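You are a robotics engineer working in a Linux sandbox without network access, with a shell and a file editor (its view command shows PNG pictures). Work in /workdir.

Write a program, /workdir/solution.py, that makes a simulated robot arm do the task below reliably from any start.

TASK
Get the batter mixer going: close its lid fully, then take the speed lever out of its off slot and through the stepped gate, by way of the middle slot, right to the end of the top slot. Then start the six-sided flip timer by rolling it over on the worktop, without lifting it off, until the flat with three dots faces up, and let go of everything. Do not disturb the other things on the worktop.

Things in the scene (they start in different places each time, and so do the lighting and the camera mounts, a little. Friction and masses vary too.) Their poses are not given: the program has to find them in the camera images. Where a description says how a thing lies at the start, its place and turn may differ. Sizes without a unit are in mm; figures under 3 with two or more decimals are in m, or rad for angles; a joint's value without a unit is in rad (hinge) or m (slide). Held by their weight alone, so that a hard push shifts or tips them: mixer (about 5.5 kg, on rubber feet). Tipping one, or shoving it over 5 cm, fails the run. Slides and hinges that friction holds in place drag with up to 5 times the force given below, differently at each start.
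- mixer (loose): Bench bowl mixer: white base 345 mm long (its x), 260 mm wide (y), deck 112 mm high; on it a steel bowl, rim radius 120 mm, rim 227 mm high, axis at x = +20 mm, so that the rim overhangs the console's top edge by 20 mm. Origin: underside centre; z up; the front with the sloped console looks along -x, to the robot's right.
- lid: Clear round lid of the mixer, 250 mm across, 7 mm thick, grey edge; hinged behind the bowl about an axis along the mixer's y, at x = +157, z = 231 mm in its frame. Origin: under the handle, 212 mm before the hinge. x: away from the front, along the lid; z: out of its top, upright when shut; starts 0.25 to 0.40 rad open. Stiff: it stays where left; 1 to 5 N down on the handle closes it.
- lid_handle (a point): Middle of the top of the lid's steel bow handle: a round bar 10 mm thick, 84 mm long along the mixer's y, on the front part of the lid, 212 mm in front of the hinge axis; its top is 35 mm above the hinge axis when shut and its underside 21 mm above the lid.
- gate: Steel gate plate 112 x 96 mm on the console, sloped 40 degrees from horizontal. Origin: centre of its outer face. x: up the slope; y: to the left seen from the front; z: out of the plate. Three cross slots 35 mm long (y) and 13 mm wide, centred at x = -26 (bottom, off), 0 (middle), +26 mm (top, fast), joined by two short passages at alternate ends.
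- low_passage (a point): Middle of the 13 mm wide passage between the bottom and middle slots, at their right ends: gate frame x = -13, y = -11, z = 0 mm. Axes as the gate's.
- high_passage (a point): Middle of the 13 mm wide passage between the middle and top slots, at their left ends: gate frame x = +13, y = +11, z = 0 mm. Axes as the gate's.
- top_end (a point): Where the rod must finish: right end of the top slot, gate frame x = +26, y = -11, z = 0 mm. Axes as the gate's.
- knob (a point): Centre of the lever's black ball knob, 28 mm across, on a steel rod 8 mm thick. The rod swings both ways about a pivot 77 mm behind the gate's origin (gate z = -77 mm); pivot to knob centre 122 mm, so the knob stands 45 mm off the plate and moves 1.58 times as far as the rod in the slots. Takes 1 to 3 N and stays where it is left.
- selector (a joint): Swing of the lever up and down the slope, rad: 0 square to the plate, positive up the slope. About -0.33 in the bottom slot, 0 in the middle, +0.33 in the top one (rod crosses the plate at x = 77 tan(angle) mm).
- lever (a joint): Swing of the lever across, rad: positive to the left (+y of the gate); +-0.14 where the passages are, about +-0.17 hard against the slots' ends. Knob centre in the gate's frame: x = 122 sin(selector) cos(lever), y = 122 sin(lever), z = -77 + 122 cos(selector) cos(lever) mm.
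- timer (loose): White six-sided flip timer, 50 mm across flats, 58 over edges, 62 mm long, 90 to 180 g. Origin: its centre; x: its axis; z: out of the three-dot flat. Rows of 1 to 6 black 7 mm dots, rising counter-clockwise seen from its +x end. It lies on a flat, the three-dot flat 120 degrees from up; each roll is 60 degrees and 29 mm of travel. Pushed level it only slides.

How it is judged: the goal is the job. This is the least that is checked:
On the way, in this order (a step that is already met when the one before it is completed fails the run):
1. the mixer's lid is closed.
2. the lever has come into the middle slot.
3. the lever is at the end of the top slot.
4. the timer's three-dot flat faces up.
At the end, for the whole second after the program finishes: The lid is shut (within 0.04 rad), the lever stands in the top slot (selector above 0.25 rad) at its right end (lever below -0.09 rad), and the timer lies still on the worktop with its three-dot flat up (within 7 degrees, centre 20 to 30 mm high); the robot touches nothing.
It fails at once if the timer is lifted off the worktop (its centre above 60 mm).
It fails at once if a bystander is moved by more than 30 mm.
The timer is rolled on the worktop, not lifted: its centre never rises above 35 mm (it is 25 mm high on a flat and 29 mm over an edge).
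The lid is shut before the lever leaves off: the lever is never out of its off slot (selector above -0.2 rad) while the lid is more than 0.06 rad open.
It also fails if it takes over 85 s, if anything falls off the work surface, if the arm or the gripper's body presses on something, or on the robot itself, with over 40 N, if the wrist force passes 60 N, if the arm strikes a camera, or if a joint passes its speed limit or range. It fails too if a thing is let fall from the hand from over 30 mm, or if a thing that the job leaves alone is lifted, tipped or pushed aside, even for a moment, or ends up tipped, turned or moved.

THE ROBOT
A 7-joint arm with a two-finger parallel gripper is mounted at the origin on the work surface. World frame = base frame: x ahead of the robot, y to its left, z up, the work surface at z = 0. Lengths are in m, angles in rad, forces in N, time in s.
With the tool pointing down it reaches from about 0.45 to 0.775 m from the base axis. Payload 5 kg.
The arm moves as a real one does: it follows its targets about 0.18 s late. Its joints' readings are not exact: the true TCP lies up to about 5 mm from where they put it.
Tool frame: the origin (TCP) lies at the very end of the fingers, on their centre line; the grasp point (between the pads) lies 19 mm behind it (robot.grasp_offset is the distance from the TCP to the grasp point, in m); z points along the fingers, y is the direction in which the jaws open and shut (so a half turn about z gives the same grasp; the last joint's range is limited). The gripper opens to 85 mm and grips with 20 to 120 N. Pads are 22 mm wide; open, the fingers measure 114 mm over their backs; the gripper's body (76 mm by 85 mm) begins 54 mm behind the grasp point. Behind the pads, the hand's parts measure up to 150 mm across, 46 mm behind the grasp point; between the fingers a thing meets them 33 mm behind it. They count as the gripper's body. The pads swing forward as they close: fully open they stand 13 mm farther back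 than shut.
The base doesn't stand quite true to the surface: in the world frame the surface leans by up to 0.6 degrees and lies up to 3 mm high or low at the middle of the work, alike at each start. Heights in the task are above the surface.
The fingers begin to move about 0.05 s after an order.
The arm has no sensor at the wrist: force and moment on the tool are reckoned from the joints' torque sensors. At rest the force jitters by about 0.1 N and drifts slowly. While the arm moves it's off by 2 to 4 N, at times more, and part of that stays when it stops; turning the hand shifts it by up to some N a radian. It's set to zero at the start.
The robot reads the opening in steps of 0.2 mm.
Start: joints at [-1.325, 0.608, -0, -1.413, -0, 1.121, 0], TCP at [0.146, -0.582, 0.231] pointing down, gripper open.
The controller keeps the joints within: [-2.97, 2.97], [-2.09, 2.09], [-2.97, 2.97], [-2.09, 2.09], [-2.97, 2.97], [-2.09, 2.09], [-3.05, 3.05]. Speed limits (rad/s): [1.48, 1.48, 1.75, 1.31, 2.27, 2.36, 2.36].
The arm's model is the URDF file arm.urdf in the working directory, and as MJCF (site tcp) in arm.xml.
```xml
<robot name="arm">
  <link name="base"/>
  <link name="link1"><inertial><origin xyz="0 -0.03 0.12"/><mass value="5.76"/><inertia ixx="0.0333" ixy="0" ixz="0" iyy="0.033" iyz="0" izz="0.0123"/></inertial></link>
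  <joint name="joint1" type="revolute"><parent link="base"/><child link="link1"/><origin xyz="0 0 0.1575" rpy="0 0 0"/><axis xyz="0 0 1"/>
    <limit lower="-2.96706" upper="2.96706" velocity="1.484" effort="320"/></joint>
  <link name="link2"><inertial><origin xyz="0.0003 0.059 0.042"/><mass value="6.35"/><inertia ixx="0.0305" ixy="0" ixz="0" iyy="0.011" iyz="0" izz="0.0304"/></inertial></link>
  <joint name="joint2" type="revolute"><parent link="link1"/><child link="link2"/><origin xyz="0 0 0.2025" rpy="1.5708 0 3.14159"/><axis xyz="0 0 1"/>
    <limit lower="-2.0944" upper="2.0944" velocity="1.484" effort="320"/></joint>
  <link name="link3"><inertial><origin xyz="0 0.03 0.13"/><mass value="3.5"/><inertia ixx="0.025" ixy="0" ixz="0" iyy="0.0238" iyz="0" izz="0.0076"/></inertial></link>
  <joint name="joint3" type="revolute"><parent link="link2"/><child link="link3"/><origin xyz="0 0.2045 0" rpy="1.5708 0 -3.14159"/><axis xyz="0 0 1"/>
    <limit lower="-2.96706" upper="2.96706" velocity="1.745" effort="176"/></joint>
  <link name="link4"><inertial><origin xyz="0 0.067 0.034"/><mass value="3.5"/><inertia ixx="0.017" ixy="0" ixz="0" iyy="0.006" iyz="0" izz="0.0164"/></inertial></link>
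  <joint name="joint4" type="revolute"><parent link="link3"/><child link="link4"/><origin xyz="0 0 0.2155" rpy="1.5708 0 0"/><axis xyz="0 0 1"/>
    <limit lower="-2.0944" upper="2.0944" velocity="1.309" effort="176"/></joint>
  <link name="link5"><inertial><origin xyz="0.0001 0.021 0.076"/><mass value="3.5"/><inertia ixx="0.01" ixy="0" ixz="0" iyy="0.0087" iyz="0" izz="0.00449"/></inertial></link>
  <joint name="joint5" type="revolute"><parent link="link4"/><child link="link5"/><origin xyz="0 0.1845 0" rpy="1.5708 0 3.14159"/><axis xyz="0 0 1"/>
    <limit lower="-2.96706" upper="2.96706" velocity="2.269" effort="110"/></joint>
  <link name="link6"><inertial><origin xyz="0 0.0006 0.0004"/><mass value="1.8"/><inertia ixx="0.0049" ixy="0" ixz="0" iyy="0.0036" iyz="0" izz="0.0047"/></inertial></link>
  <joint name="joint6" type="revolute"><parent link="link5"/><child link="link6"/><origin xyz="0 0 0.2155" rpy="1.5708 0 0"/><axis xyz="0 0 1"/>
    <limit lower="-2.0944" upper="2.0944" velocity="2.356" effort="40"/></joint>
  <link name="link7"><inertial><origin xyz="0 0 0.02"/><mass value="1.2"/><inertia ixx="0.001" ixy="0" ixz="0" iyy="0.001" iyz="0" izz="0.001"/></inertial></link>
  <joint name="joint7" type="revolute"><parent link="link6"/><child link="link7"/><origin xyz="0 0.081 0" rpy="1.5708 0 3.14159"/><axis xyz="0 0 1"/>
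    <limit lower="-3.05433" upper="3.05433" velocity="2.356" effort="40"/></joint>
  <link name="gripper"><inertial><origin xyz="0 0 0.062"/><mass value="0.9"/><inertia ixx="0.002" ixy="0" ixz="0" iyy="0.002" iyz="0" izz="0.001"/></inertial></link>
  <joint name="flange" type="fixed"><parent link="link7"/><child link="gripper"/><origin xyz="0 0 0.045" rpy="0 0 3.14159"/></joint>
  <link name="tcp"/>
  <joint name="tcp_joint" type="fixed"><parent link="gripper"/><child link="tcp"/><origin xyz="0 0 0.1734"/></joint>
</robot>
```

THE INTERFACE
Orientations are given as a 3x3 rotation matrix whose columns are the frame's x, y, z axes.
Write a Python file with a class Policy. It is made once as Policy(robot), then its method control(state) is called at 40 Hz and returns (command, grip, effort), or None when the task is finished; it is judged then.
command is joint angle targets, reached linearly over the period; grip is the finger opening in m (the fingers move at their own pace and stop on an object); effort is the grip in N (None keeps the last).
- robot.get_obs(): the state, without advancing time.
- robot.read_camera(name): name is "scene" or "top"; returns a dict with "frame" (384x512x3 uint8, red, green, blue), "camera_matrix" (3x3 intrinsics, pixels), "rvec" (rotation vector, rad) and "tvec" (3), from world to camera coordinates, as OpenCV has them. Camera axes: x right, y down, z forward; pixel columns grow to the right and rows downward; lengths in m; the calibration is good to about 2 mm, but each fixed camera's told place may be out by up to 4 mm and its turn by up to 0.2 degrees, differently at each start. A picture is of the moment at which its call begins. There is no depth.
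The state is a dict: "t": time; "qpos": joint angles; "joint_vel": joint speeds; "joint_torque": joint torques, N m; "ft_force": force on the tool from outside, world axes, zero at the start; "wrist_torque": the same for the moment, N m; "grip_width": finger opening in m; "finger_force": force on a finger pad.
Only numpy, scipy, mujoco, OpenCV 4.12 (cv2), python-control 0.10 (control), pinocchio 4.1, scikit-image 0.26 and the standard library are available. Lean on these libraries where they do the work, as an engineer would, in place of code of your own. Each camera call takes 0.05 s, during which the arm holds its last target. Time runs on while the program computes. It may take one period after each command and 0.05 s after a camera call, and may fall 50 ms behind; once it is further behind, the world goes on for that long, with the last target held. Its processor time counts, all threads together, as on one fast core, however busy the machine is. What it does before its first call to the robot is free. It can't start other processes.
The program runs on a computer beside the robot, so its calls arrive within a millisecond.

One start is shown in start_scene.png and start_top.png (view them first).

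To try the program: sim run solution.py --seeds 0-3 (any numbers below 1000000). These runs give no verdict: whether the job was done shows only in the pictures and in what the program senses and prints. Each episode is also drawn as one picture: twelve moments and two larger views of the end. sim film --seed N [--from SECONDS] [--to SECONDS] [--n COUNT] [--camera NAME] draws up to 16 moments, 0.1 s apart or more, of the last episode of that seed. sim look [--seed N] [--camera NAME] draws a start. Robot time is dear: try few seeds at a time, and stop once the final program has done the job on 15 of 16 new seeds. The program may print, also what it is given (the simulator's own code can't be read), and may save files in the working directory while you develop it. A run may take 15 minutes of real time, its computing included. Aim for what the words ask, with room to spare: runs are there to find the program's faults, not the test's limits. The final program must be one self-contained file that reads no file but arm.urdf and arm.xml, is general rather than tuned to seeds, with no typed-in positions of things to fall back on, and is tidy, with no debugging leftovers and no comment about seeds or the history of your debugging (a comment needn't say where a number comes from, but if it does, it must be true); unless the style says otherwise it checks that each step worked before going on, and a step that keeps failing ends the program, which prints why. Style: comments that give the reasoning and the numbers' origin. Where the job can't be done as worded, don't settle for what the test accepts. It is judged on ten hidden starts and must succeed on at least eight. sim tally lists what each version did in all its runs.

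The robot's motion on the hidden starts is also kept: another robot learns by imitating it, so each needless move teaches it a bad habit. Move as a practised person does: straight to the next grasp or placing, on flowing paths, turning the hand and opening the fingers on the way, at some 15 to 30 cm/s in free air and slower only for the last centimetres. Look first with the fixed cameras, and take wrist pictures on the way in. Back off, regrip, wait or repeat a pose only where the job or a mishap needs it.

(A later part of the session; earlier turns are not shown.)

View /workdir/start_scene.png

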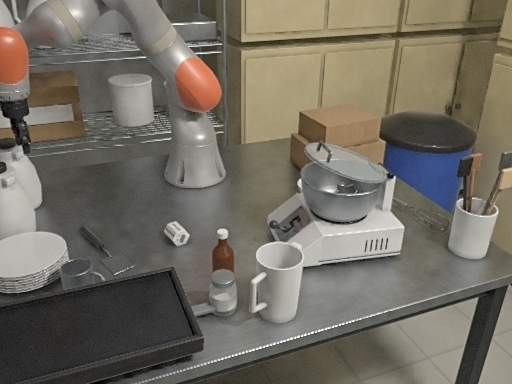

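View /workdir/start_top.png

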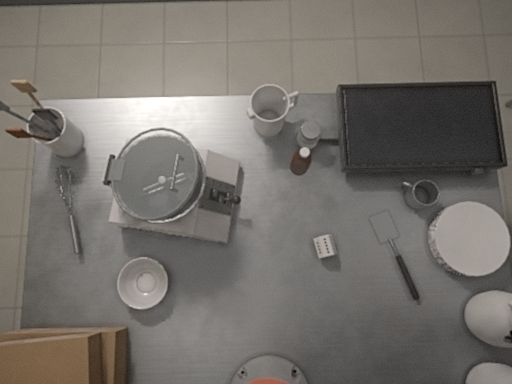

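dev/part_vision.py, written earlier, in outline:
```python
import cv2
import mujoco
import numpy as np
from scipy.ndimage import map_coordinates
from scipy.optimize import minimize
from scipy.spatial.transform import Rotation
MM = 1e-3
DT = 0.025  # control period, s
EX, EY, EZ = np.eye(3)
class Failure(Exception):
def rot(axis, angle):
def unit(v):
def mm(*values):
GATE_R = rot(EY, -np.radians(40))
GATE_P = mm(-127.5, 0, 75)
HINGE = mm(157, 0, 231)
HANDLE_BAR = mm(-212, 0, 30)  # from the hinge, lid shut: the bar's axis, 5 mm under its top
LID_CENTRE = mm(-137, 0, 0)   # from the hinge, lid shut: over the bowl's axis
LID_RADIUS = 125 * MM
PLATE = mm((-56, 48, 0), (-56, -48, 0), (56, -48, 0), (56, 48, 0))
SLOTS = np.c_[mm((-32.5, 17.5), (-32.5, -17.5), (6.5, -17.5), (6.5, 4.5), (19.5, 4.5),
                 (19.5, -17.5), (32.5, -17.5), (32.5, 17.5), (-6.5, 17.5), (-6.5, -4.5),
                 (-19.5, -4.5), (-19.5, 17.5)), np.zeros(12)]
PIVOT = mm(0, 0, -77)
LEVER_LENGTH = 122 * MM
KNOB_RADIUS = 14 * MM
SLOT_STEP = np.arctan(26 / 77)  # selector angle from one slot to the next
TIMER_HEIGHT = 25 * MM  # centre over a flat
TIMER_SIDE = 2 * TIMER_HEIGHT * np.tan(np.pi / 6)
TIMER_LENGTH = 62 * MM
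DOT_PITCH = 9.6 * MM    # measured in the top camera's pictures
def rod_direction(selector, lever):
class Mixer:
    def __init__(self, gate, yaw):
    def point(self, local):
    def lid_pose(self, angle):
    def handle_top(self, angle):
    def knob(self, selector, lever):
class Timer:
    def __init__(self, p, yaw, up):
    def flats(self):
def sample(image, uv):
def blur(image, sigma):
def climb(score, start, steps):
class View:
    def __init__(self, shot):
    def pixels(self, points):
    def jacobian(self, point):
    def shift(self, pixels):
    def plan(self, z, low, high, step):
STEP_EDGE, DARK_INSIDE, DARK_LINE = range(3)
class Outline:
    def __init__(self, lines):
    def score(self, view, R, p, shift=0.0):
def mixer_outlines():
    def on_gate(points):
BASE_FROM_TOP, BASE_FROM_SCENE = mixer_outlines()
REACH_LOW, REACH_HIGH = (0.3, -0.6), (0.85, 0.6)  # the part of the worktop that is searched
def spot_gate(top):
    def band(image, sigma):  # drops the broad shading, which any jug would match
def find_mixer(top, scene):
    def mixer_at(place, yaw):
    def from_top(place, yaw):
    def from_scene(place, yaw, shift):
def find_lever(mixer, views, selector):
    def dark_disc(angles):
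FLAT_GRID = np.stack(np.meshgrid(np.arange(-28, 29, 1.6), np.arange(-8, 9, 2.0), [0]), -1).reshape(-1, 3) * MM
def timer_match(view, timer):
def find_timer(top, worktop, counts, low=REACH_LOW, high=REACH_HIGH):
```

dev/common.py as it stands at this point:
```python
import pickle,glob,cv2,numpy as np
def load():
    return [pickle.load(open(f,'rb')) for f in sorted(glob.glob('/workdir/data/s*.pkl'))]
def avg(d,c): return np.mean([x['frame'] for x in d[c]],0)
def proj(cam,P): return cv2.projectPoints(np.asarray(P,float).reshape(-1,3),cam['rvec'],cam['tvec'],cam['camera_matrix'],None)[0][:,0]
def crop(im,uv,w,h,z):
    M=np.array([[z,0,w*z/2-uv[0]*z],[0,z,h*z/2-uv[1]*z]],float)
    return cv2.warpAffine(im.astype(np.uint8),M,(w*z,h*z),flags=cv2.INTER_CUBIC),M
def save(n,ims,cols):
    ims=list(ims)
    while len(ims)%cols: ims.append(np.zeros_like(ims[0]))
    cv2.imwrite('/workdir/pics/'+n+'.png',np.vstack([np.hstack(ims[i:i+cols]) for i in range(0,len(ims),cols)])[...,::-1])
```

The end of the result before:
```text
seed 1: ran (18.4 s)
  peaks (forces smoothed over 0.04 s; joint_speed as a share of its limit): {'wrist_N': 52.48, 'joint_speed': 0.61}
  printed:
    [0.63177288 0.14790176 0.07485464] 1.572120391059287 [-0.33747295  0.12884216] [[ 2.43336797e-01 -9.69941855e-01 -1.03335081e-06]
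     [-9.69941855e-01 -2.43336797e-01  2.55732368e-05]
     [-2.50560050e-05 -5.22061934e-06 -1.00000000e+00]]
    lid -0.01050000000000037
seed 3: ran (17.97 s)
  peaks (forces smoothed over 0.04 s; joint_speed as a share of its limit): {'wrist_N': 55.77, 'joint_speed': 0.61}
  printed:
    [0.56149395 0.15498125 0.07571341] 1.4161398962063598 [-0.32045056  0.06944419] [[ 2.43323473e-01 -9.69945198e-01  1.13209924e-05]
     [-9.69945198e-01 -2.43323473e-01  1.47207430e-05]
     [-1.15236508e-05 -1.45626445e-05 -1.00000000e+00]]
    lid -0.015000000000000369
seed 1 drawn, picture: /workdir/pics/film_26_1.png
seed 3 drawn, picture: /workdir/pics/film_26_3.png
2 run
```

```bash
cd /workdir/dev; python -c "import matplotlib; print(matplotlib.__version__)"; cat > tab.py <<'E'
import pickle,sys,numpy as np
np.set_printoptions(precision=1,suppress=True,linewidth=200,floatmode='fixed')
d=pickle.load(open(sys.argv[1],'rb'));L=d['log'];g,yaw=d['m']
from part_vision import *
m=Mixer(g,yaw)
for i,l in enumerate(L):
    G=m.R if l['tag'] in('go','lid','lidhold','toknob') else m.gate_R
    o=m.p if G is m.R else m.gate
    if i%(12 if l['tag'] in('go','toknob') else 3)==0: print('%.2f %-7s'%(l['t'],l['tag']),(l['pc']-o)@G*1e3,(l['pm']-o)@G*1e3,l['ft_force']@G,'%.1f %.1f ff %.1f'%(l['gc']*1e3,l['grip_width']*1e3,l['finger_force']))
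E
python tab.py ../data/e1_631.pkl
```

View /workdir/pics/film_26_1.png

```text
3.11.2
0.00 go      [-856.7  486.7  231.5] [-856.7  486.7  231.5] [0.0 0.0 0.0] 0.0 85.3 ff 0.0
0.40 go      [-847.8  478.1  237.1] [-854.8  484.9  232.7] [ 0.9 -0.2 -0.2] 0.0 51.7 ff 0.0
0.70 go      [-821.2  454.9  250.9] [-840.3  471.3  241.2] [-1.1  0.8 -2.2] 0.0 4.6 ff 0.0
1.00 go      [-771.5  416.6  271.0] [-806.6  442.9  257.3] [0.1 0.2 0.6] 0.0 0.0 ff 0.0
1.30 go      [-695.0  363.7  294.8] [-748.2  399.2  278.9] [ 2.1 -0.7  1.5] 0.0 0.0 ff 0.0
1.60 go      [-593.1  299.1  319.5] [-663.2  341.4  303.3] [ 2.0 -2.0  0.1] 0.0 0.0 ff 0.0
1.90 go      [-474.0  228.3  342.2] [-555.3  273.8  327.4] [ 2.6 -3.3 -0.5] 0.0 0.0 ff 0.0
2.20 go      [-350.1  158.7  360.1] [-434.3  202.9  348.4] [ 4.3 -2.5 -0.7] 0.0 0.0 ff 0.0
2.50 go      [-235.9   97.7  371.4] [-313.0  136.0  364.5] [ 6.7 -0.2 -1.1] 0.0 0.0 ff 0.0
2.80 go      [-143.3   51.0  375.3] [-204.9   80.0  373.5] [ 8.0 -0.7 -0.4] 0.0 0.0 ff 0.0
3.10 go      [-78.8  20.8 372.9] [-120.9   39.2  375.2] [ 8.2  1.3 -0.1] 0.0 0.0 ff 0.0
3.40 go      [-41.9   5.6 366.4] [-65.5  14.7 371.0] [7.1 2.2 0.8] 0.0 0.0 ff 0.0
3.70 go      [-25.6   0.6 359.4] [-35.7   3.5 364.0] [ 8.0  2.5 -2.2] 0.0 0.0 ff 0.0
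4.00 go      [-21.0   0.0 355.4] [-23.8   0.4 357.8] [ 7.8  3.8 -1.0] 0.0 0.0 ff 0.0
4.15 lid     [-23.5   0.0 351.2] [-21.7   0.1 356.0] [ 8.0  3.0 -0.6] 0.0 0.0 ff 0.0
4.22 lid     [-26.0   0.0 347.1] [-21.6   0.0 354.9] [ 7.6  3.1 -0.5] 0.0 0.0 ff 0.0
4.30 lid     [-28.5   0.0 343.0] [-22.8   0.0 352.5] [8.4 3.9 0.7] 0.0 0.0 ff 0.0
4.38 lid     [-30.8  -0.0 338.8] [-24.7  -0.0 349.3] [ 7.9  4.6 -0.9] 0.0 0.0 ff 0.0
4.45 lid     [-33.1   0.0 334.5] [-26.9  -0.0 345.5] [ 5.9  3.3 -0.7] 0.0 0.0 ff 0.0
4.53 lid     [-35.3   0.0 330.2] [-29.2  -0.0 341.5] [ 7.5  3.1 -1.4] 0.0 0.0 ff 0.0
4.60 lid     [-37.3  -0.0 325.9] [-31.5  -0.0 337.3] [7.2 3.9 1.2] 0.0 0.0 ff 0.0
4.67 lid     [-39.3   0.0 321.5] [-33.7  -0.0 333.1] [8.1 3.3 0.5] 0.0 0.0 ff 0.0
4.75 lid     [-41.2  -0.0 317.0] [-35.8  -0.1 328.8] [8.1 2.7 1.1] 0.0 0.0 ff 0.0
4.83 lid     [-43.0  -0.0 312.5] [-37.8  -0.1 324.5] [8.1 2.8 2.9] 0.0 0.0 ff 0.7
4.90 lid     [-44.6  -0.0 308.0] [-39.8  -0.1 320.1] [7.5 3.7 2.5] 0.0 0.0 ff 0.8
4.97 lid     [-46.2   0.0 303.5] [-41.7  -0.1 315.7] [6.2 2.8 1.4] 0.0 0.0 ff 0.8
5.05 lid     [-47.7   0.0 298.9] [-43.4  -0.1 311.2] [7.4 3.5 2.5] 0.0 0.0 ff 0.9
5.12 lid     [-49.0   0.0 294.3] [-45.1  -0.1 306.6] [7.3 2.0 3.5] 0.0 0.0 ff 0.9
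5.20 lid     [-50.3   0.0 289.6] [-46.7  -0.1 302.1] [7.0 2.3 2.8] 0.0 0.0 ff 0.9
5.28 lid     [-51.4   0.0 284.9] [-48.1  -0.1 297.5] [6.2 2.2 1.7] 0.0 0.0 ff 0.9
5.35 lid     [-52.2   0.0 281.5] [-49.5  -0.1 292.8] [4.3 2.9 2.6] 0.0 0.0 ff 0.9
5.42 lid     [-52.4   0.0 280.5] [-50.7  -0.1 288.2] [4.9 3.3 1.9] 0.0 0.0 ff 0.8
5.50 lid     [-52.6   0.0 279.6] [-51.6  -0.1 284.6] [5.5 2.9 1.0] 0.0 0.0 ff 0.8
5.58 lid     [-52.8   0.0 278.7] [-52.1  -0.1 282.3] [6.2 2.3 1.7] 0.0 0.0 ff 0.7
5.65 lid     [-53.0  -0.0 277.7] [-52.4  -0.1 280.8] [6.5 3.9 0.8] 0.0 0.0 ff 0.7
5.72 lid     [-53.2   0.0 276.8] [-52.7  -0.1 279.6] [6.4 3.2 2.0] 0.0 0.0 ff 0.7
5.80 lid     [-53.4   0.0 275.8] [-52.9  -0.1 278.5] [5.2 2.7 2.0] 0.0 0.0 ff 0.7
5.88 lid     [-53.6   0.0 274.9] [-53.2  -0.1 277.5] [5.8 3.2 1.7] 0.0 0.0 ff 0.7
5.95 lid     [-53.7   0.0 273.9] [-53.3  -0.1 276.6] [6.8 3.9 1.8] 0.0 0.0 ff 0.7
6.03 lid     [-53.9   0.0 273.0] [-53.5  -0.1 275.6] [5.9 3.6 1.6] 0.0 0.0 ff 0.7
6.10 lid     [-54.1   0.0 272.0] [-53.7  -0.1 274.7] [6.6 2.9 1.4] 0.0 0.0 ff 0.7
6.17 lid     [-54.2   0.0 271.1] [-53.9  -0.1 273.7] [6.3 4.0 1.4] 0.0 0.0 ff 0.7
6.25 lid     [-54.4  -0.0 270.1] [-54.0  -0.1 272.8] [6.8 4.2 1.7] 0.0 0.0 ff 0.7
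6.33 lid     [-54.5  -0.0 269.2] [-54.2  -0.1 271.8] [7.3 4.7 1.1] 0.0 0.0 ff 0.7
6.40 lid     [-54.7   0.0 268.2] [-54.4  -0.1 270.9] [6.6 5.1 1.8] 0.0 0.0 ff 0.7
6.47 lid     [-54.8  -0.0 267.3] [-54.5  -0.1 269.9] [6.6 2.6 0.7] 0.0 0.0 ff 0.6
6.55 lid     [-55.0   0.0 266.3] [-54.7  -0.1 268.9] [7.1 1.7 1.2] 0.0 0.0 ff 0.7
6.62 lid     [-55.1   0.0 265.4] [-54.8  -0.1 268.0] [6.5 1.4 1.8] 0.0 0.0 ff 0.6
6.70 lid     [-55.2   0.0 264.4] [-54.9  -0.2 267.3] [ 6.9  4.1 15.5] 0.0 -0.0 ff 7.3
6.78 lidhold [-55.3   0.0 263.8] [-55.0  -0.3 266.9] [ 6.7  6.4 27.9] 0.0 -0.0 ff 13.5
6.85 lidhold [-55.3   0.0 263.8] [-55.0  -0.4 266.6] [ 7.4  8.8 39.7] 0.0 -0.0 ff 19.7
6.92 lidhold [-55.3   0.0 263.8] [-55.0  -0.4 266.4] [ 7.2  9.9 46.5] 0.0 -0.0 ff 23.2
7.00 lidhold [-55.3   0.0 263.8] [-55.0  -0.5 266.3] [ 7.1 10.2 50.1] 0.0 -0.0 ff 24.7
7.08 lidhold [-55.3   0.0 263.8] [-55.0  -0.5 266.3] [ 6.7 10.7 51.2] 0.0 -0.0 ff 25.4
7.15 lidhold [-55.3   0.0 263.8] [-55.0  -0.5 266.2] [ 6.6 11.0 51.9] 0.0 -0.0 ff 25.7
7.22 lidhold [-55.3   0.0 263.8] [-55.0  -0.5 266.2] [ 6.6 11.1 52.1] 0.0 -0.0 ff 25.8
7.30 lidhold [-55.3   0.0 263.8] [-55.0  -0.5 266.2] [ 6.6 11.2 52.2] 0.0 -0.0 ff 25.8
7.60 toknob  [-62.8   0.1 267.9] [-55.7  -0.4 266.7] [22.0  8.1 34.0] 0.0 -0.0 ff 16.9
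7.90 toknob  [-85.9   0.9 273.4] [-69.4   0.3 270.2] [ 7.7  3.0 -0.1] 55.0 0.0 ff 0.0
8.20 toknob  [-122.8    3.3  267.9] [-97.5   1.5 272.6] [8.4 3.6 0.6] 55.0 43.2 ff 0.0
8.50 toknob  [-163.8    7.1  243.4] [-136.7    4.3  260.9] [7.0 3.3 1.4] 55.0 55.0 ff 0.0
8.80 toknob  [-193.8   11.2  200.4] [-175.0    8.3  229.9] [5.8 3.5 2.1] 55.0 55.0 ff 0.0
9.10 toknob  [-201.8   14.2  147.7] [-197.8   12.1  182.9] [4.5 4.0 1.5] 55.0 55.0 ff 0.0
9.40 toknob  [-190.6   15.5   99.7] [-198.7   14.5  130.9] [6.2 4.1 0.2] 55.0 55.0 ff 0.0
9.70 toknob  [-177.5   15.7   72.3] [-185.4   15.5   88.9] [6.8 3.1 1.5] 55.0 55.0 ff 0.0
9.85 settle  [-40.5  15.7  27.8] [-39.0  15.7  34.6] [ 4.1  3.7 -3.2] 55.0 55.0 ff 0.0
9.93 settle  [-40.5  15.7  27.8] [-39.8  15.7  31.0] [ 4.5  4.1 -3.2] 55.0 55.0 ff 0.0
10.00 settle  [-40.5  15.7  27.8] [-40.2  15.7  29.2] [ 3.6  3.4 -3.3] 55.0 55.0 ff 0.0
10.07 settle  [-40.5  15.7  27.8] [-40.4  15.7  28.4] [ 4.4  2.6 -2.1] 55.0 55.0 ff 0.0
10.15 settle  [-40.5  15.7  27.8] [-40.4  15.7  28.0] [ 4.9  2.3 -1.6] 55.0 55.0 ff 0.0
10.22 settle  [-40.5  15.7  27.8] [-40.5  15.7  27.9] [ 4.2  2.1 -1.9] 55.0 55.0 ff 0.0
10.30 settle  [-40.5  15.7  27.8] [-40.5  15.7  27.8] [ 4.3  2.1 -1.8] 55.0 55.0 ff 0.0
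10.38 close   [-40.5  15.7  27.8] [-40.5  15.7  27.8] [ 4.4  2.1 -1.6] 52.8 55.0 ff 0.0
10.45 close   [-40.5  15.7  27.8] [-40.5  15.7  27.8] [ 4.6  2.0 -1.6] 50.5 52.9 ff 0.0
10.53 close   [-40.5  15.7  27.8] [-40.5  15.7  27.8] [ 4.7  2.1 -1.7] 48.2 50.7 ff 0.0
10.60 close   [-40.5  15.7  27.8] [-40.5  15.7  27.8] [ 4.6  1.9 -1.8] 46.0 48.3 ff 0.0
10.68 close   [-40.5  15.7  27.8] [-40.5  15.7  27.8] [ 4.6  2.0 -1.8] 43.7 46.1 ff 0.0
10.75 close   [-40.5  15.7  27.8] [-40.5  15.7  27.8] [ 4.6  1.9 -1.6] 41.5 44.0 ff 0.0
10.82 close   [-40.5  15.7  27.8] [-40.5  15.7  27.8] [ 4.6  1.8 -1.7] 39.2 41.6 ff 0.0
10.90 close   [-40.5  15.7  27.8] [-40.5  15.7  27.8] [ 4.6  1.6 -1.6] 37.0 39.4 ff 0.0
10.97 close   [-40.5  15.7  27.8] [-40.5  15.7  27.8] [ 4.7  1.7 -1.7] 34.7 37.2 ff 0.0
11.05 close   [-40.5  15.7  27.8] [-40.5  15.7  27.8] [ 4.7  1.6 -1.8] 32.5 34.8 ff 0.0
11.12 close   [-40.5  15.7  27.8] [-40.5  15.7  27.8] [ 4.6  1.5 -1.9] 30.2 32.7 ff 0.0
11.20 close   [-40.5  15.7  27.8] [-40.5  15.6  27.8] [ 4.6  0.1 -0.6] 28.0 30.5 ff 0.9
11.28 close   [-40.5  15.7  27.8] [-40.5  15.4  27.9] [ 3.8 -0.4 -0.1] 25.7 28.1 ff 1.3
11.35 close   [-40.5  15.7  27.8] [-40.6  15.4  28.0] [ 3.7 -0.6  1.4] 23.5 26.5 ff 19.5
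11.43 close   [-40.5  15.7  27.8] [-40.6  15.3  28.0] [ 3.9 -0.6  1.3] 21.2 26.5 ff 19.5
11.50 close   [-40.5  15.7  27.8] [-40.6  15.4  28.0] [ 3.9 -0.6  1.4] 19.0 26.5 ff 19.5
11.57 close   [-40.5  15.7  27.8] [-40.6  15.4  28.0] [ 3.8 -0.6  1.4] 17.5 26.5 ff 19.5
11.65 close   [-40.5  15.7  27.8] [-40.6  15.4  28.0] [ 3.8 -0.6  1.4] 17.5 26.5 ff 19.5
11.72 close   [-40.5  15.7  27.8] [-40.6  15.4  28.0] [ 3.7 -0.5  1.4] 17.5 26.5 ff 19.5
11.80 close   [-40.5  15.7  27.8] [-40.6  15.3  28.0] [ 3.7 -0.4  1.4] 17.5 26.5 ff 19.5
11.88 close   [-40.5  15.7  27.8] [-40.6  15.4  28.0] [ 3.6 -0.5  1.4] 17.5 26.5 ff 19.5
11.95 close   [-40.5  15.7  27.8] [-40.6  15.3  28.0] [ 3.6 -0.5  1.5] 17.5 26.5 ff 19.5
12.03 right   [-40.5  14.3  27.9] [-40.6  15.3  28.0] [ 3.5 -0.5  1.5] 17.5 26.5 ff 19.5
12.10 right   [-40.6  12.9  28.1] [-40.6  15.2  28.0] [3.5 0.6 1.8] 17.5 26.5 ff 19.5
12.18 right   [-40.6  11.6  28.2] [-40.6  14.6  28.1] [3.2 2.7 1.5] 17.5 26.5 ff 19.5
12.25 right   [-40.7  10.2  28.3] [-40.7  13.7  28.2] [3.9 6.9 3.1] 17.5 26.5 ff 19.7
12.32 right   [-40.7   8.8  28.4] [-40.8  12.7  28.2] [3.6 8.9 4.9] 17.5 26.5 ff 19.8
12.40 right   [-40.7   7.5  28.5] [-40.8  11.5  28.4] [ 3.3 10.4  5.4] 17.5 26.5 ff 19.9
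12.47 right   [-40.8   6.1  28.6] [-40.9  10.2  28.5] [ 4.6 11.7  6.6] 17.5 26.5 ff 20.0
12.55 right   [-40.8   4.7  28.7] [-41.1   8.8  28.7] [ 3.4 11.2  8.9] 17.5 26.5 ff 20.0
12.62 right   [-40.8   3.4  28.7] [-41.1   7.5  28.8] [ 7.2  7.7 -0.7] 17.5 26.3 ff 19.7
12.70 right   [-40.8   2.0  28.7] [-40.9   6.1  28.7] [ 5.6 10.7  3.9] 17.5 26.3 ff 20.0
12.78 right   [-40.8   0.6  28.7] [-41.0   4.8  28.7] [ 4.4 12.7  4.8] 17.5 26.3 ff 20.1
12.85 right   [-40.8  -0.8  28.7] [-41.1   3.3  28.9] [ 3.6 10.4  6.6] 17.5 26.3 ff 20.2
12.93 right   [-40.8  -2.1  28.7] [-41.1   2.0  28.9] [ 5.6  7.9 -1.5] 17.5 26.3 ff 19.8
13.00 right   [-40.8  -3.5  28.7] [-40.9   0.6  28.8] [3.0 9.1 4.5] 17.5 26.3 ff 20.0
13.07 right   [-40.8  -4.9  28.7] [-41.0  -0.7  28.8] [ 3.7 10.9  4.6] 17.5 26.3 ff 20.1
13.15 right   [-40.8  -6.2  28.6] [-41.1  -2.2  28.9] [ 2.9 10.8  7.5] 17.5 26.3 ff 20.2
13.22 right   [-40.7  -7.6  28.5] [-41.0  -3.5  28.8] [5.6 8.9 0.8] 17.5 26.3 ff 20.0
13.30 right   [-40.7  -9.0  28.4] [-40.9  -4.9  28.7] [5.2 9.4 2.8] 17.5 26.3 ff 20.1
13.38 right   [-40.7 -10.3  28.3] [-40.9  -6.2  28.6] [ 4.4 10.3  5.2] 17.5 26.3 ff 20.2
13.45 right   [-40.6 -11.7  28.2] [-41.0  -7.7  28.7] [5.1 9.7 6.9] 17.5 26.3 ff 20.2
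13.53 right   [-40.6 -13.1  28.1] [-40.8  -9.0  28.4] [5.8 7.4 1.8] 17.5 26.3 ff 20.0
13.60 right   [-40.5 -14.4  27.9] [-40.7 -10.4  28.3] [4.3 9.1 3.0] 17.5 26.3 ff 20.1
13.68 right   [-40.5 -15.8  27.8] [-40.8 -11.7  28.2] [3.5 8.1 6.4] 17.5 26.3 ff 20.2
13.75 right   [-40.4 -17.2  27.6] [-40.8 -13.1  28.2] [ 4.1 10.0  4.5] 17.5 26.3 ff 20.2
13.82 right   [-40.3 -18.5  27.4] [-40.6 -14.5  27.9] [ 4.6  7.4 -0.1] 17.5 26.3 ff 20.1
13.90 right   [-40.3 -19.9  27.2] [-40.5 -15.8  27.7] [ 4.3 10.6  0.8] 17.5 26.3 ff 20.2
13.97 right   [-40.2 -21.2  27.0] [-40.6 -17.3  27.7] [4.6 9.4 3.9] 17.5 26.3 ff 20.2
14.05 right   [-40.1 -22.6  26.7] [-40.5 -18.6  27.5] [ 6.8  7.7 -1.5] 17.5 26.3 ff 19.8
14.12 right   [-40.0 -23.9  26.5] [-40.3 -19.9  27.1] [5.3 9.3 1.8] 17.5 26.3 ff 20.1
14.20 right   [-40.0 -25.3  26.2] [-40.3 -21.2  26.9] [5.3 9.0 2.8] 17.5 26.3 ff 20.2
14.28 hold    [-39.9 -26.2  26.1] [-40.3 -22.6  26.8] [ 4.4 13.6  7.2] 17.5 26.3 ff 20.5
14.35 hold    [-39.9 -26.2  26.1] [-40.3 -23.5  26.6] [ 3.3 22.0 14.0] 17.5 26.3 ff 21.3
14.43 hold    [-39.9 -26.2  26.1] [-40.4 -24.2  26.4] [ 3.5 21.6 12.5] 17.5 26.3 ff 21.2
14.50 hold    [-39.9 -26.2  26.1] [-40.2 -24.7  26.3] [ 4.0 22.7 12.3] 17.5 26.3 ff 21.2
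14.57 hold    [-39.9 -26.2  26.1] [-40.2 -24.9  26.3] [ 4.1 23.5 12.9] 17.5 26.3 ff 21.4
14.65 hold    [-39.9 -26.2  26.1] [-40.3 -24.9  26.3] [ 4.2 23.9 13.3] 17.5 26.3 ff 21.4
14.72 hold    [-39.9 -26.2  26.1] [-40.3 -25.0  26.3] [ 4.1 24.0 13.7] 17.5 26.3 ff 21.5
14.80 hold    [-39.9 -26.2  26.1] [-40.3 -25.0  26.3] [ 3.9 24.2 14.0] 17.5 26.3 ff 21.5
14.88 back    [-39.9 -25.7  26.2] [-40.3 -25.0  26.3] [ 4.0 24.2 14.0] 17.5 26.3 ff 21.5
14.95 back    [-40.0 -25.0  26.3] [-40.3 -25.0  26.3] [ 4.1 23.4 13.6] 17.5 26.3 ff 21.4
15.03 back    [-40.0 -24.3  26.4] [-40.3 -24.8  26.3] [ 3.5 20.1 12.1] 17.5 26.3 ff 21.1
15.10 back    [-40.1 -23.5  26.6] [-40.3 -24.5  26.4] [ 3.3 16.8 10.4] 17.5 26.3 ff 20.7
15.18 back    [-40.1 -22.8  26.7] [-40.3 -24.1  26.6] [ 3.5 12.3  7.5] 17.5 26.3 ff 20.4
15.25 back    [-40.2 -22.1  26.8] [-40.2 -23.7  26.7] [3.5 8.0 3.6] 17.5 26.3 ff 20.1
15.32 back    [-40.2 -21.4  27.0] [-40.2 -23.2  26.8] [4.0 4.5 1.5] 17.5 26.3 ff 20.0
15.40 back    [-40.2 -21.4  27.0] [-40.2 -22.7  26.9] [4.8 2.2 0.4] 17.5 26.3 ff 20.0
15.47 back    [-40.2 -21.4  27.0] [-40.2 -22.2  27.0] [4.8 1.3 0.9] 17.5 26.3 ff 19.9
15.55 back    [-40.2 -21.4  27.0] [-40.2 -21.9  27.1] [ 4.5  1.3 -0.1] 17.5 26.3 ff 19.9
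15.62 back    [-40.2 -21.4  27.0] [-40.2 -21.7  27.1] [ 4.2  1.4 -0.2] 17.5 26.3 ff 19.9
15.70 back    [-40.2 -21.4  27.0] [-40.2 -21.7  27.1] [ 4.2  1.5 -0.1] 17.5 26.3 ff 19.9
15.78 radial  [-40.2 -21.4  27.1] [-40.2 -21.6  27.1] [ 4.3  1.6 -0.4] 17.5 26.3 ff 19.9
15.85 radial  [-40.4 -21.5  27.6] [-40.2 -21.6  27.1] [ 4.5  1.7 -0.6] 17.5 26.3 ff 19.9
15.93 radial  [-40.6 -21.6  28.1] [-40.2 -21.6  27.2] [ 5.2  2.2 -2.6] 17.5 26.3 ff 19.8
16.00 radial  [-40.7 -21.6  28.4] [-40.2 -21.5  27.4] [ 5.9  2.9 -5.3] 17.5 26.3 ff 19.8
16.07 radial  [-40.7 -21.6  28.4] [-40.2 -21.4  27.6] [ 7.0  3.5 -8.4] 17.5 26.3 ff 20.0
16.15 radial  [-40.7 -21.6  28.4] [-40.1 -21.4  27.7] [  7.1   3.4 -10.7] 17.5 26.3 ff 20.2
16.23 radial  [-40.7 -21.6  28.4] [-40.1 -21.3  27.7] [  7.8   3.8 -11.6] 17.5 26.3 ff 20.2
16.30 radial  [-40.7 -21.6  28.4] [-40.1 -21.3  27.7] [  8.1   3.8 -12.3] 17.5 26.3 ff 20.2
16.38 radial  [-40.7 -21.6  28.4] [-40.1 -21.3  27.7] [  8.0   3.8 -12.2] 17.5 26.3 ff 20.3
16.45 radial  [-40.6 -21.6  28.1] [-40.1 -21.3  27.7] [  8.1   3.8 -12.4] 17.5 26.3 ff 20.3
16.52 radial  [-40.3 -21.4  27.1] [-40.1 -21.3  27.7] [  8.1   3.9 -12.1] 17.5 26.3 ff 20.3
16.60 radial  [-39.9 -21.2  26.1] [-40.0 -21.3  27.5] [ 7.6  3.7 -9.0] 17.5 26.3 ff 20.5
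16.68 radial  [-39.7 -21.1  25.6] [-40.1 -21.4  27.2] [ 6.0  4.1 -1.4] 17.5 26.3 ff 20.9
16.75 radial  [-39.7 -21.1  25.6] [-40.2 -21.6  26.9] [4.0 3.4 6.4] 17.5 26.3 ff 21.3
16.82 radial  [-39.7 -21.1  25.6] [-40.2 -21.7  26.6] [ 2.3  3.4 11.0] 17.5 26.3 ff 21.6
16.90 radial  [-39.7 -21.1  25.6] [-40.3 -21.7  26.6] [ 2.1  3.0 12.7] 17.5 26.3 ff 21.7
16.98 radial  [-39.7 -21.1  25.6] [-40.3 -21.8  26.5] [ 1.8  3.3 13.7] 17.5 26.3 ff 21.7
17.05 radial  [-39.7 -21.1  25.6] [-40.3 -21.8  26.5] [ 2.0  3.2 14.3] 17.5 26.3 ff 21.7
```

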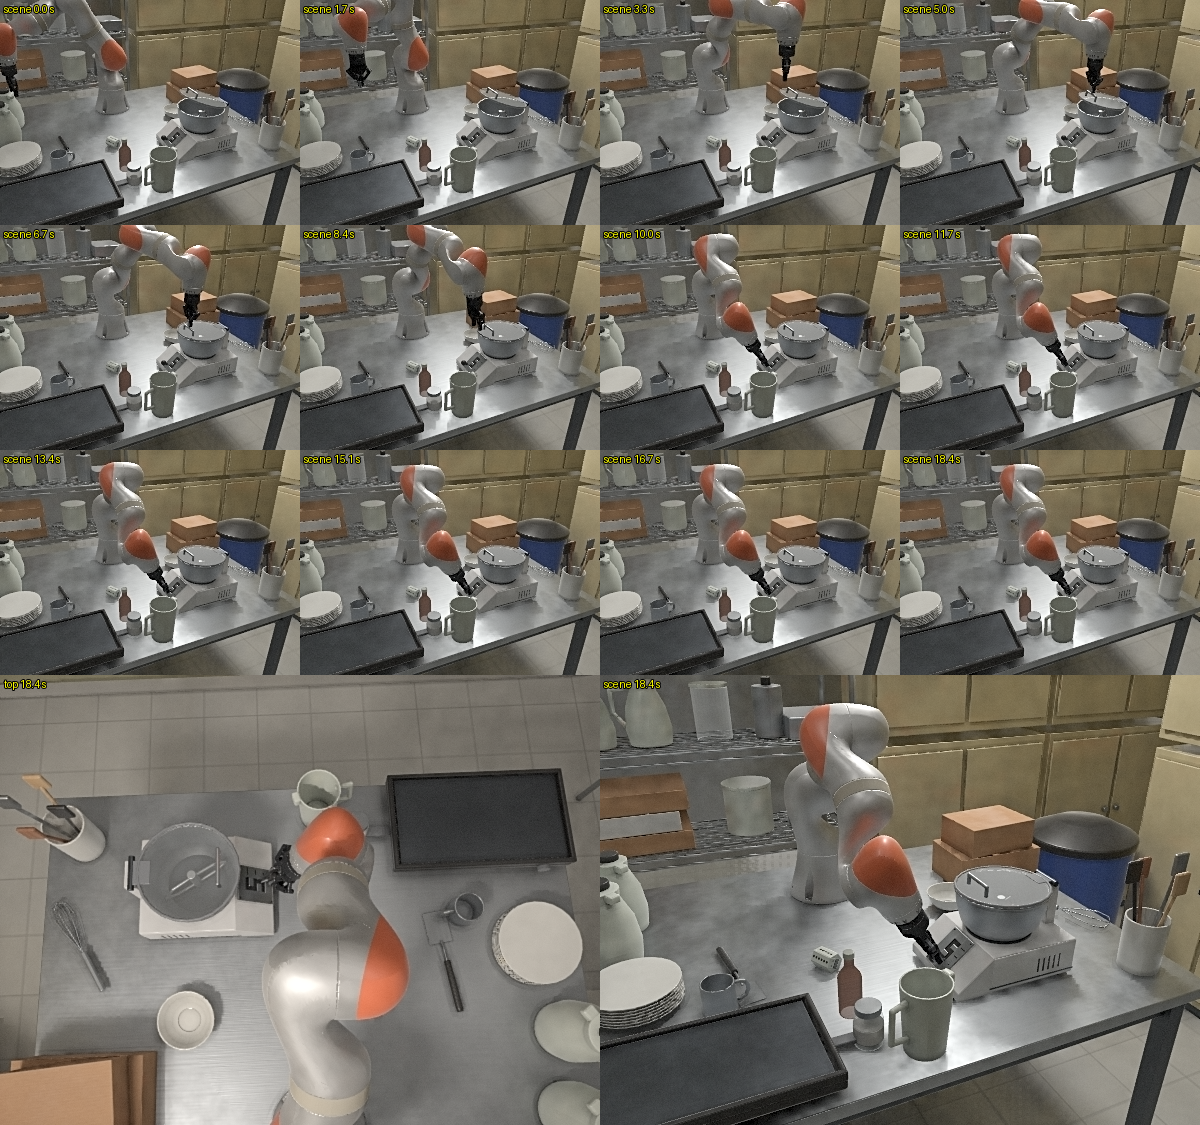

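```bash
cd /workdir/dev; python tab.py ../data/e1_561.pkl | awk 'NR>38' | grep -v toknob | awk 'NR%2==0'; python - <<'E'
import pickle,numpy as np
from scipy.optimize import least_squares
from scipy.signal import lsim
L=pickle.load(open('../data/e1_631.pkl','rb'))['log']
t=np.array([l['t'] for l in L]);print(t[:5],np.diff(t).max())
qc=np.array([l['qc'] for l in L]);qm=np.array([l['qpos'] for l in L])
ok=np.array([l['tag'] in('go','toknob','settle') for l in L])&((t<5)|(t>8));ok[:2]=0
tf=np.arange(0,10.3,.005)
for j in (0,1,3,5,6):
  for name,den in (('1st',lambda x:[x[1],1]),('2nd',lambda x:[x[2],x[1],1])):
    def r(x):
        u=np.interp(tf-x[0],t+.025,qc[:,j])-qc[0,j]
        y=lsim(([1],den(x)),u,tf)[1]+qc[0,j]
        return (np.interp(t,tf,y)-qm[:,j])[ok&(t<10.3)]
    s=least_squares(r,[.05,.12,.002],x_scale=[.01,.01,.001],bounds=([-.03,.01,1e-5],[.2,.3,.05]));print(j,name,s.x.round(4),np.std(s.fun)*1e3)
E
```

```text
6.03 lid     [-53.9   0.0 273.0] [-53.5  -0.1 275.6] [-2.4  1.2 -0.7] 0.0 0.0 ff 0.7
6.17 lid     [-54.2   0.0 271.1] [-53.9  -0.1 273.7] [-1.9  1.0  0.6] 0.0 0.0 ff 0.7
6.33 lid     [-54.5   0.0 269.2] [-54.2  -0.1 271.8] [-2.9  0.4  1.0] 0.0 0.0 ff 0.7
6.47 lid     [-54.8  -0.0 267.3] [-54.5  -0.1 269.9] [-3.3  1.1  0.9] 0.0 0.0 ff 0.7
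6.62 lid     [-55.1  -0.0 265.4] [-54.8  -0.1 268.0] [-1.8  1.0  1.9] 0.0 0.0 ff 0.7
6.78 lid     [-55.3   0.0 263.5] [-55.1  -0.1 266.2] [-3.8  2.8 13.4] 0.0 -0.0 ff 6.7
6.92 lidhold [-55.4   0.0 262.8] [-55.1  -0.3 265.4] [-5.7  9.3 39.6] 0.0 -0.0 ff 20.4
7.08 lidhold [-55.4   0.0 262.8] [-55.1  -0.4 265.1] [-7.7 11.8 51.7] 0.0 -0.0 ff 26.1
7.22 lidhold [-55.4   0.0 262.8] [-55.1  -0.5 265.1] [-7.9 11.9 53.7] 0.0 -0.0 ff 27.2
7.38 lidhold [-55.4   0.0 262.8] [-55.1  -0.5 265.0] [-8.2 12.2 54.1] 0.0 -0.0 ff 27.4
10.00 settle  [-40.7   8.5  28.5] [-40.0   8.5  31.7] [-2.4  1.0 -0.4] 55.0 55.0 ff 0.0
10.15 settle  [-40.7   8.5  28.5] [-40.6   8.5  29.1] [-2.9  1.6  0.2] 55.0 55.0 ff 0.0
10.30 settle  [-40.7   8.5  28.5] [-40.7   8.5  28.6] [-3.7  1.5  0.4] 55.0 55.0 ff 0.0
10.45 close   [-40.7   8.5  28.5] [-40.7   8.5  28.5] [-3.7  2.1  0.1] 52.8 55.0 ff 0.0
10.60 close   [-40.7   8.5  28.5] [-40.7   8.5  28.5] [-3.6  2.2 -0.0] 48.2 50.7 ff 0.0
10.75 close   [-40.7   8.5  28.5] [-40.7   8.5  28.5] [-3.9  1.9 -0.1] 43.7 46.1 ff 0.0
10.90 close   [-40.7   8.5  28.5] [-40.7   8.5  28.5] [-3.7  2.1  0.1] 39.2 41.6 ff 0.0
11.05 close   [-40.7   8.5  28.5] [-40.7   8.5  28.5] [-3.6  2.1  0.1] 34.7 37.2 ff 0.0
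11.20 close   [-40.7   8.5  28.5] [-40.7   8.5  28.5] [-3.6  2.2  0.2] 30.2 32.7 ff 0.1
11.35 close   [-40.7   8.5  28.5] [-40.8   8.7  28.5] [-4.9  6.4  3.7] 25.7 28.1 ff 2.1
11.50 close   [-40.7   8.5  28.5] [-40.9   8.7  28.6] [-5.7  7.3  5.8] 21.2 26.3 ff 19.2
11.65 close   [-40.7   8.5  28.5] [-40.9   8.7  28.5] [-5.6  7.3  5.9] 17.5 26.3 ff 19.2
11.80 close   [-40.7   8.5  28.5] [-40.9   8.7  28.6] [-5.8  7.5  6.0] 17.5 26.3 ff 19.2
11.95 close   [-40.7   8.5  28.5] [-40.9   8.7  28.6] [-5.8  7.3  5.8] 17.5 26.3 ff 19.2
12.10 right   [-40.7   7.1  28.6] [-40.9   8.7  28.6] [-5.9  7.5  5.9] 17.5 26.3 ff 19.2
12.25 right   [-40.8   4.4  28.7] [-40.9   7.8  28.6] [-6.1  7.9  6.7] 17.5 26.3 ff 19.3
12.40 right   [-40.8   1.6  28.7] [-40.9   5.7  28.7] [-5.5 10.1  9.8] 17.5 26.3 ff 19.4
12.55 right   [-40.8  -1.1  28.7] [-41.1   3.0  28.8] [-5.6 11.7  9.9] 17.5 26.3 ff 19.6
12.70 right   [-40.8  -3.9  28.7] [-40.9   0.4  28.7] [-5.8 10.6  6.1] 17.5 26.3 ff 19.9
12.85 right   [-40.7  -6.6  28.6] [-41.0  -2.4  28.7] [-5.5 10.4 11.1] 17.5 26.3 ff 20.2
13.00 right   [-40.7  -9.4  28.4] [-40.8  -5.2  28.6] [-5.1  8.8  3.7] 17.5 26.3 ff 19.9
13.15 right   [-40.6 -12.1  28.2] [-40.9  -7.9  28.5] [-5.6  8.8  7.0] 17.5 26.3 ff 20.0
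13.30 right   [-40.5 -14.8  27.9] [-40.9 -10.7  28.4] [-6.0 10.2  9.0] 17.5 26.3 ff 20.1
13.45 right   [-40.4 -17.5  27.5] [-40.6 -13.3  27.9] [-4.6  9.6  5.1] 17.5 26.3 ff 20.0
13.60 right   [-40.3 -20.3  27.1] [-40.6 -16.1  27.7] [-6.7  7.0  8.6] 17.5 26.3 ff 20.2
13.75 right   [-40.1 -23.0  26.7] [-40.4 -18.8  27.2] [-4.8 12.6  7.2] 17.5 26.3 ff 20.1
13.90 hold    [-40.0 -24.3  26.4] [-40.4 -20.7  26.8] [-4.3 22.5 15.2] 17.5 26.3 ff 21.2
14.05 hold    [-40.0 -24.3  26.4] [-40.1 -22.4  26.4] [-3.3 21.6 13.7] 17.5 26.3 ff 21.1
14.20 hold    [-40.0 -24.3  26.4] [-40.2 -22.7  26.3] [-3.7 23.0 14.0] 17.5 26.3 ff 21.2
14.35 hold    [-40.0 -24.3  26.4] [-40.2 -22.8  26.3] [-4.2 23.3 14.7] 17.5 26.3 ff 21.3
14.50 back    [-40.1 -23.3  26.6] [-40.2 -22.8  26.3] [-4.3 23.1 14.8] 17.5 26.3 ff 21.3
14.65 back    [-40.2 -21.9  26.9] [-40.2 -22.4  26.4] [-4.5 18.8  9.8] 17.5 26.3 ff 20.6
14.80 back    [-40.2 -20.5  27.1] [-40.2 -21.7  26.7] [-4.0 10.6  3.3] 17.5 26.3 ff 19.9
14.95 back    [-40.3 -19.5  27.3] [-40.2 -20.7  27.0] [-2.7  3.4 -1.7] 17.5 26.3 ff 19.7
15.10 back    [-40.3 -19.5  27.3] [-40.2 -19.9  27.1] [-3.8  1.4 -2.7] 17.5 26.3 ff 19.8
15.25 back    [-40.3 -19.5  27.3] [-40.2 -19.6  27.2] [-2.9  0.5 -2.5] 17.5 26.3 ff 19.8
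15.40 radial  [-40.4 -19.6  27.7] [-40.2 -19.6  27.2] [-2.8  0.5 -2.9] 17.5 26.3 ff 19.8
15.55 radial  [-40.8 -19.7  28.6] [-40.2 -19.5  27.4] [-2.1  0.7 -7.3] 17.5 26.3 ff 20.1
15.70 radial  [-40.8 -19.7  28.7] [-40.1 -19.3  27.8] [  0.8   0.1 -14.7] 17.5 26.3 ff 20.5
15.85 radial  [-40.8 -19.7  28.7] [-40.1 -19.1  27.9] [  1.6  -0.4 -16.9] 17.5 26.3 ff 20.7
16.00 radial  [-40.8 -19.7  28.6] [-40.0 -19.1  27.9] [  2.0  -0.4 -17.4] 17.5 26.3 ff 20.7
16.15 radial  [-40.1 -19.4  26.7] [-40.0 -19.1  27.8] [  1.3  -0.1 -15.0] 17.5 26.3 ff 20.9
16.30 radial  [-39.8 -19.3  25.9] [-40.1 -19.4  27.1] [-2.5 -0.2  2.0] 17.5 26.3 ff 21.9
16.45 radial  [-39.8 -19.3  25.9] [-40.3 -19.7  26.6] [-5.6  0.4 12.6] 17.5 26.3 ff 22.5
16.60 radial  [-39.8 -19.3  25.9] [-40.4 -19.8  26.5] [-6.6  0.9 13.6] 17.5 26.3 ff 22.6
[0.    0.125 0.15  0.175 0.2  ] 0.125
0 1st [0.0779 0.0984 0.002 ] 0.04800267663716543
0 2nd [0.0448 0.1315 0.0038] 0.02958857115047726
1 1st [0.0779 0.0986 0.002 ] 0.05416907180321286
1 2nd [0.0471 0.1292 0.0035] 0.0416444561210977
3 1st [0.0761 0.1004 0.002 ] 0.06423388331355752
3 2nd [0.0403 0.136  0.0042] 0.04310298659263475
5 1st [0.0749 0.1016 0.002 ] 0.02769396342584622
5 2nd [0.0452 0.1313 0.0035] 0.01469748917225724
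6 1st [0.0749 0.1015 0.002 ] 0.0631564380174231
6 2nd [0.0437 0.1327 0.0037] 0.04306434707528526
```

```bash
cd /workdir/dev; python - <<'E'
from common import *
from part_vision import *
D=load();res=pickle.load(open('res.pkl','rb'));ims=[]
for i,(d,r) in enumerate(zip(D,res)):
    v=View(d['top'][0]); st=.0017
    A=np.array([[0,-st,.87],[-st,0,.22],[0,0,.05],[0,0,1]])
    im=cv2.warpPerspective(avg(d,'top').astype(np.uint8),v.P@A,(460,290),flags=cv2.INTER_CUBIC|cv2.WARP_INVERSE_MAP)
    px=lambda p:np.c_[(.22-p[:,1])/st,(.87-p[:,0])/st].astype(np.int32)
    t=Timer(r[4],r[5],5)
    cv2.polylines(im,[px(mm((-75,30,0),(75,30,0),(75,-90,0),(-75,-90,0))@t.R.T+t.p)],True,(255,0,0))
    cv2.polylines(im,[px(mm((-43,-90,0),(-43,-170,0),(43,-170,0),(43,-90,0))@t.R.T+t.p)],False,(255,255,0))
    m=Mixer(r[0],r[1])
    cv2.polylines(im,[px(mm((-180,85,0),(-240,85,0),(-240,-85,0),(-180,-85,0))@m.R.T+m.p)],True,(0,255,0))
    cv2.putText(im,str(i),(5,280),0,.6,(255,255,255));ims.append(im)
save('z1',ims,4)
# bottle height
for i in (1,3,5):
    d=D[i];uv=[]
    print(i,[View(d['scene'][0]).pixels(np.array([.7,-.1,z])).round() for z in(0,.1,.15)])
E
```

View /workdir/pics/z1.png

```text
1 [array([229., 286.]), array([229., 255.]), array([229., 239.])]
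3 [array([236., 280.]), array([235., 250.]), array([235., 235.])]
5 [array([230., 286.]), array([230., 256.]), array([230., 241.])]
```

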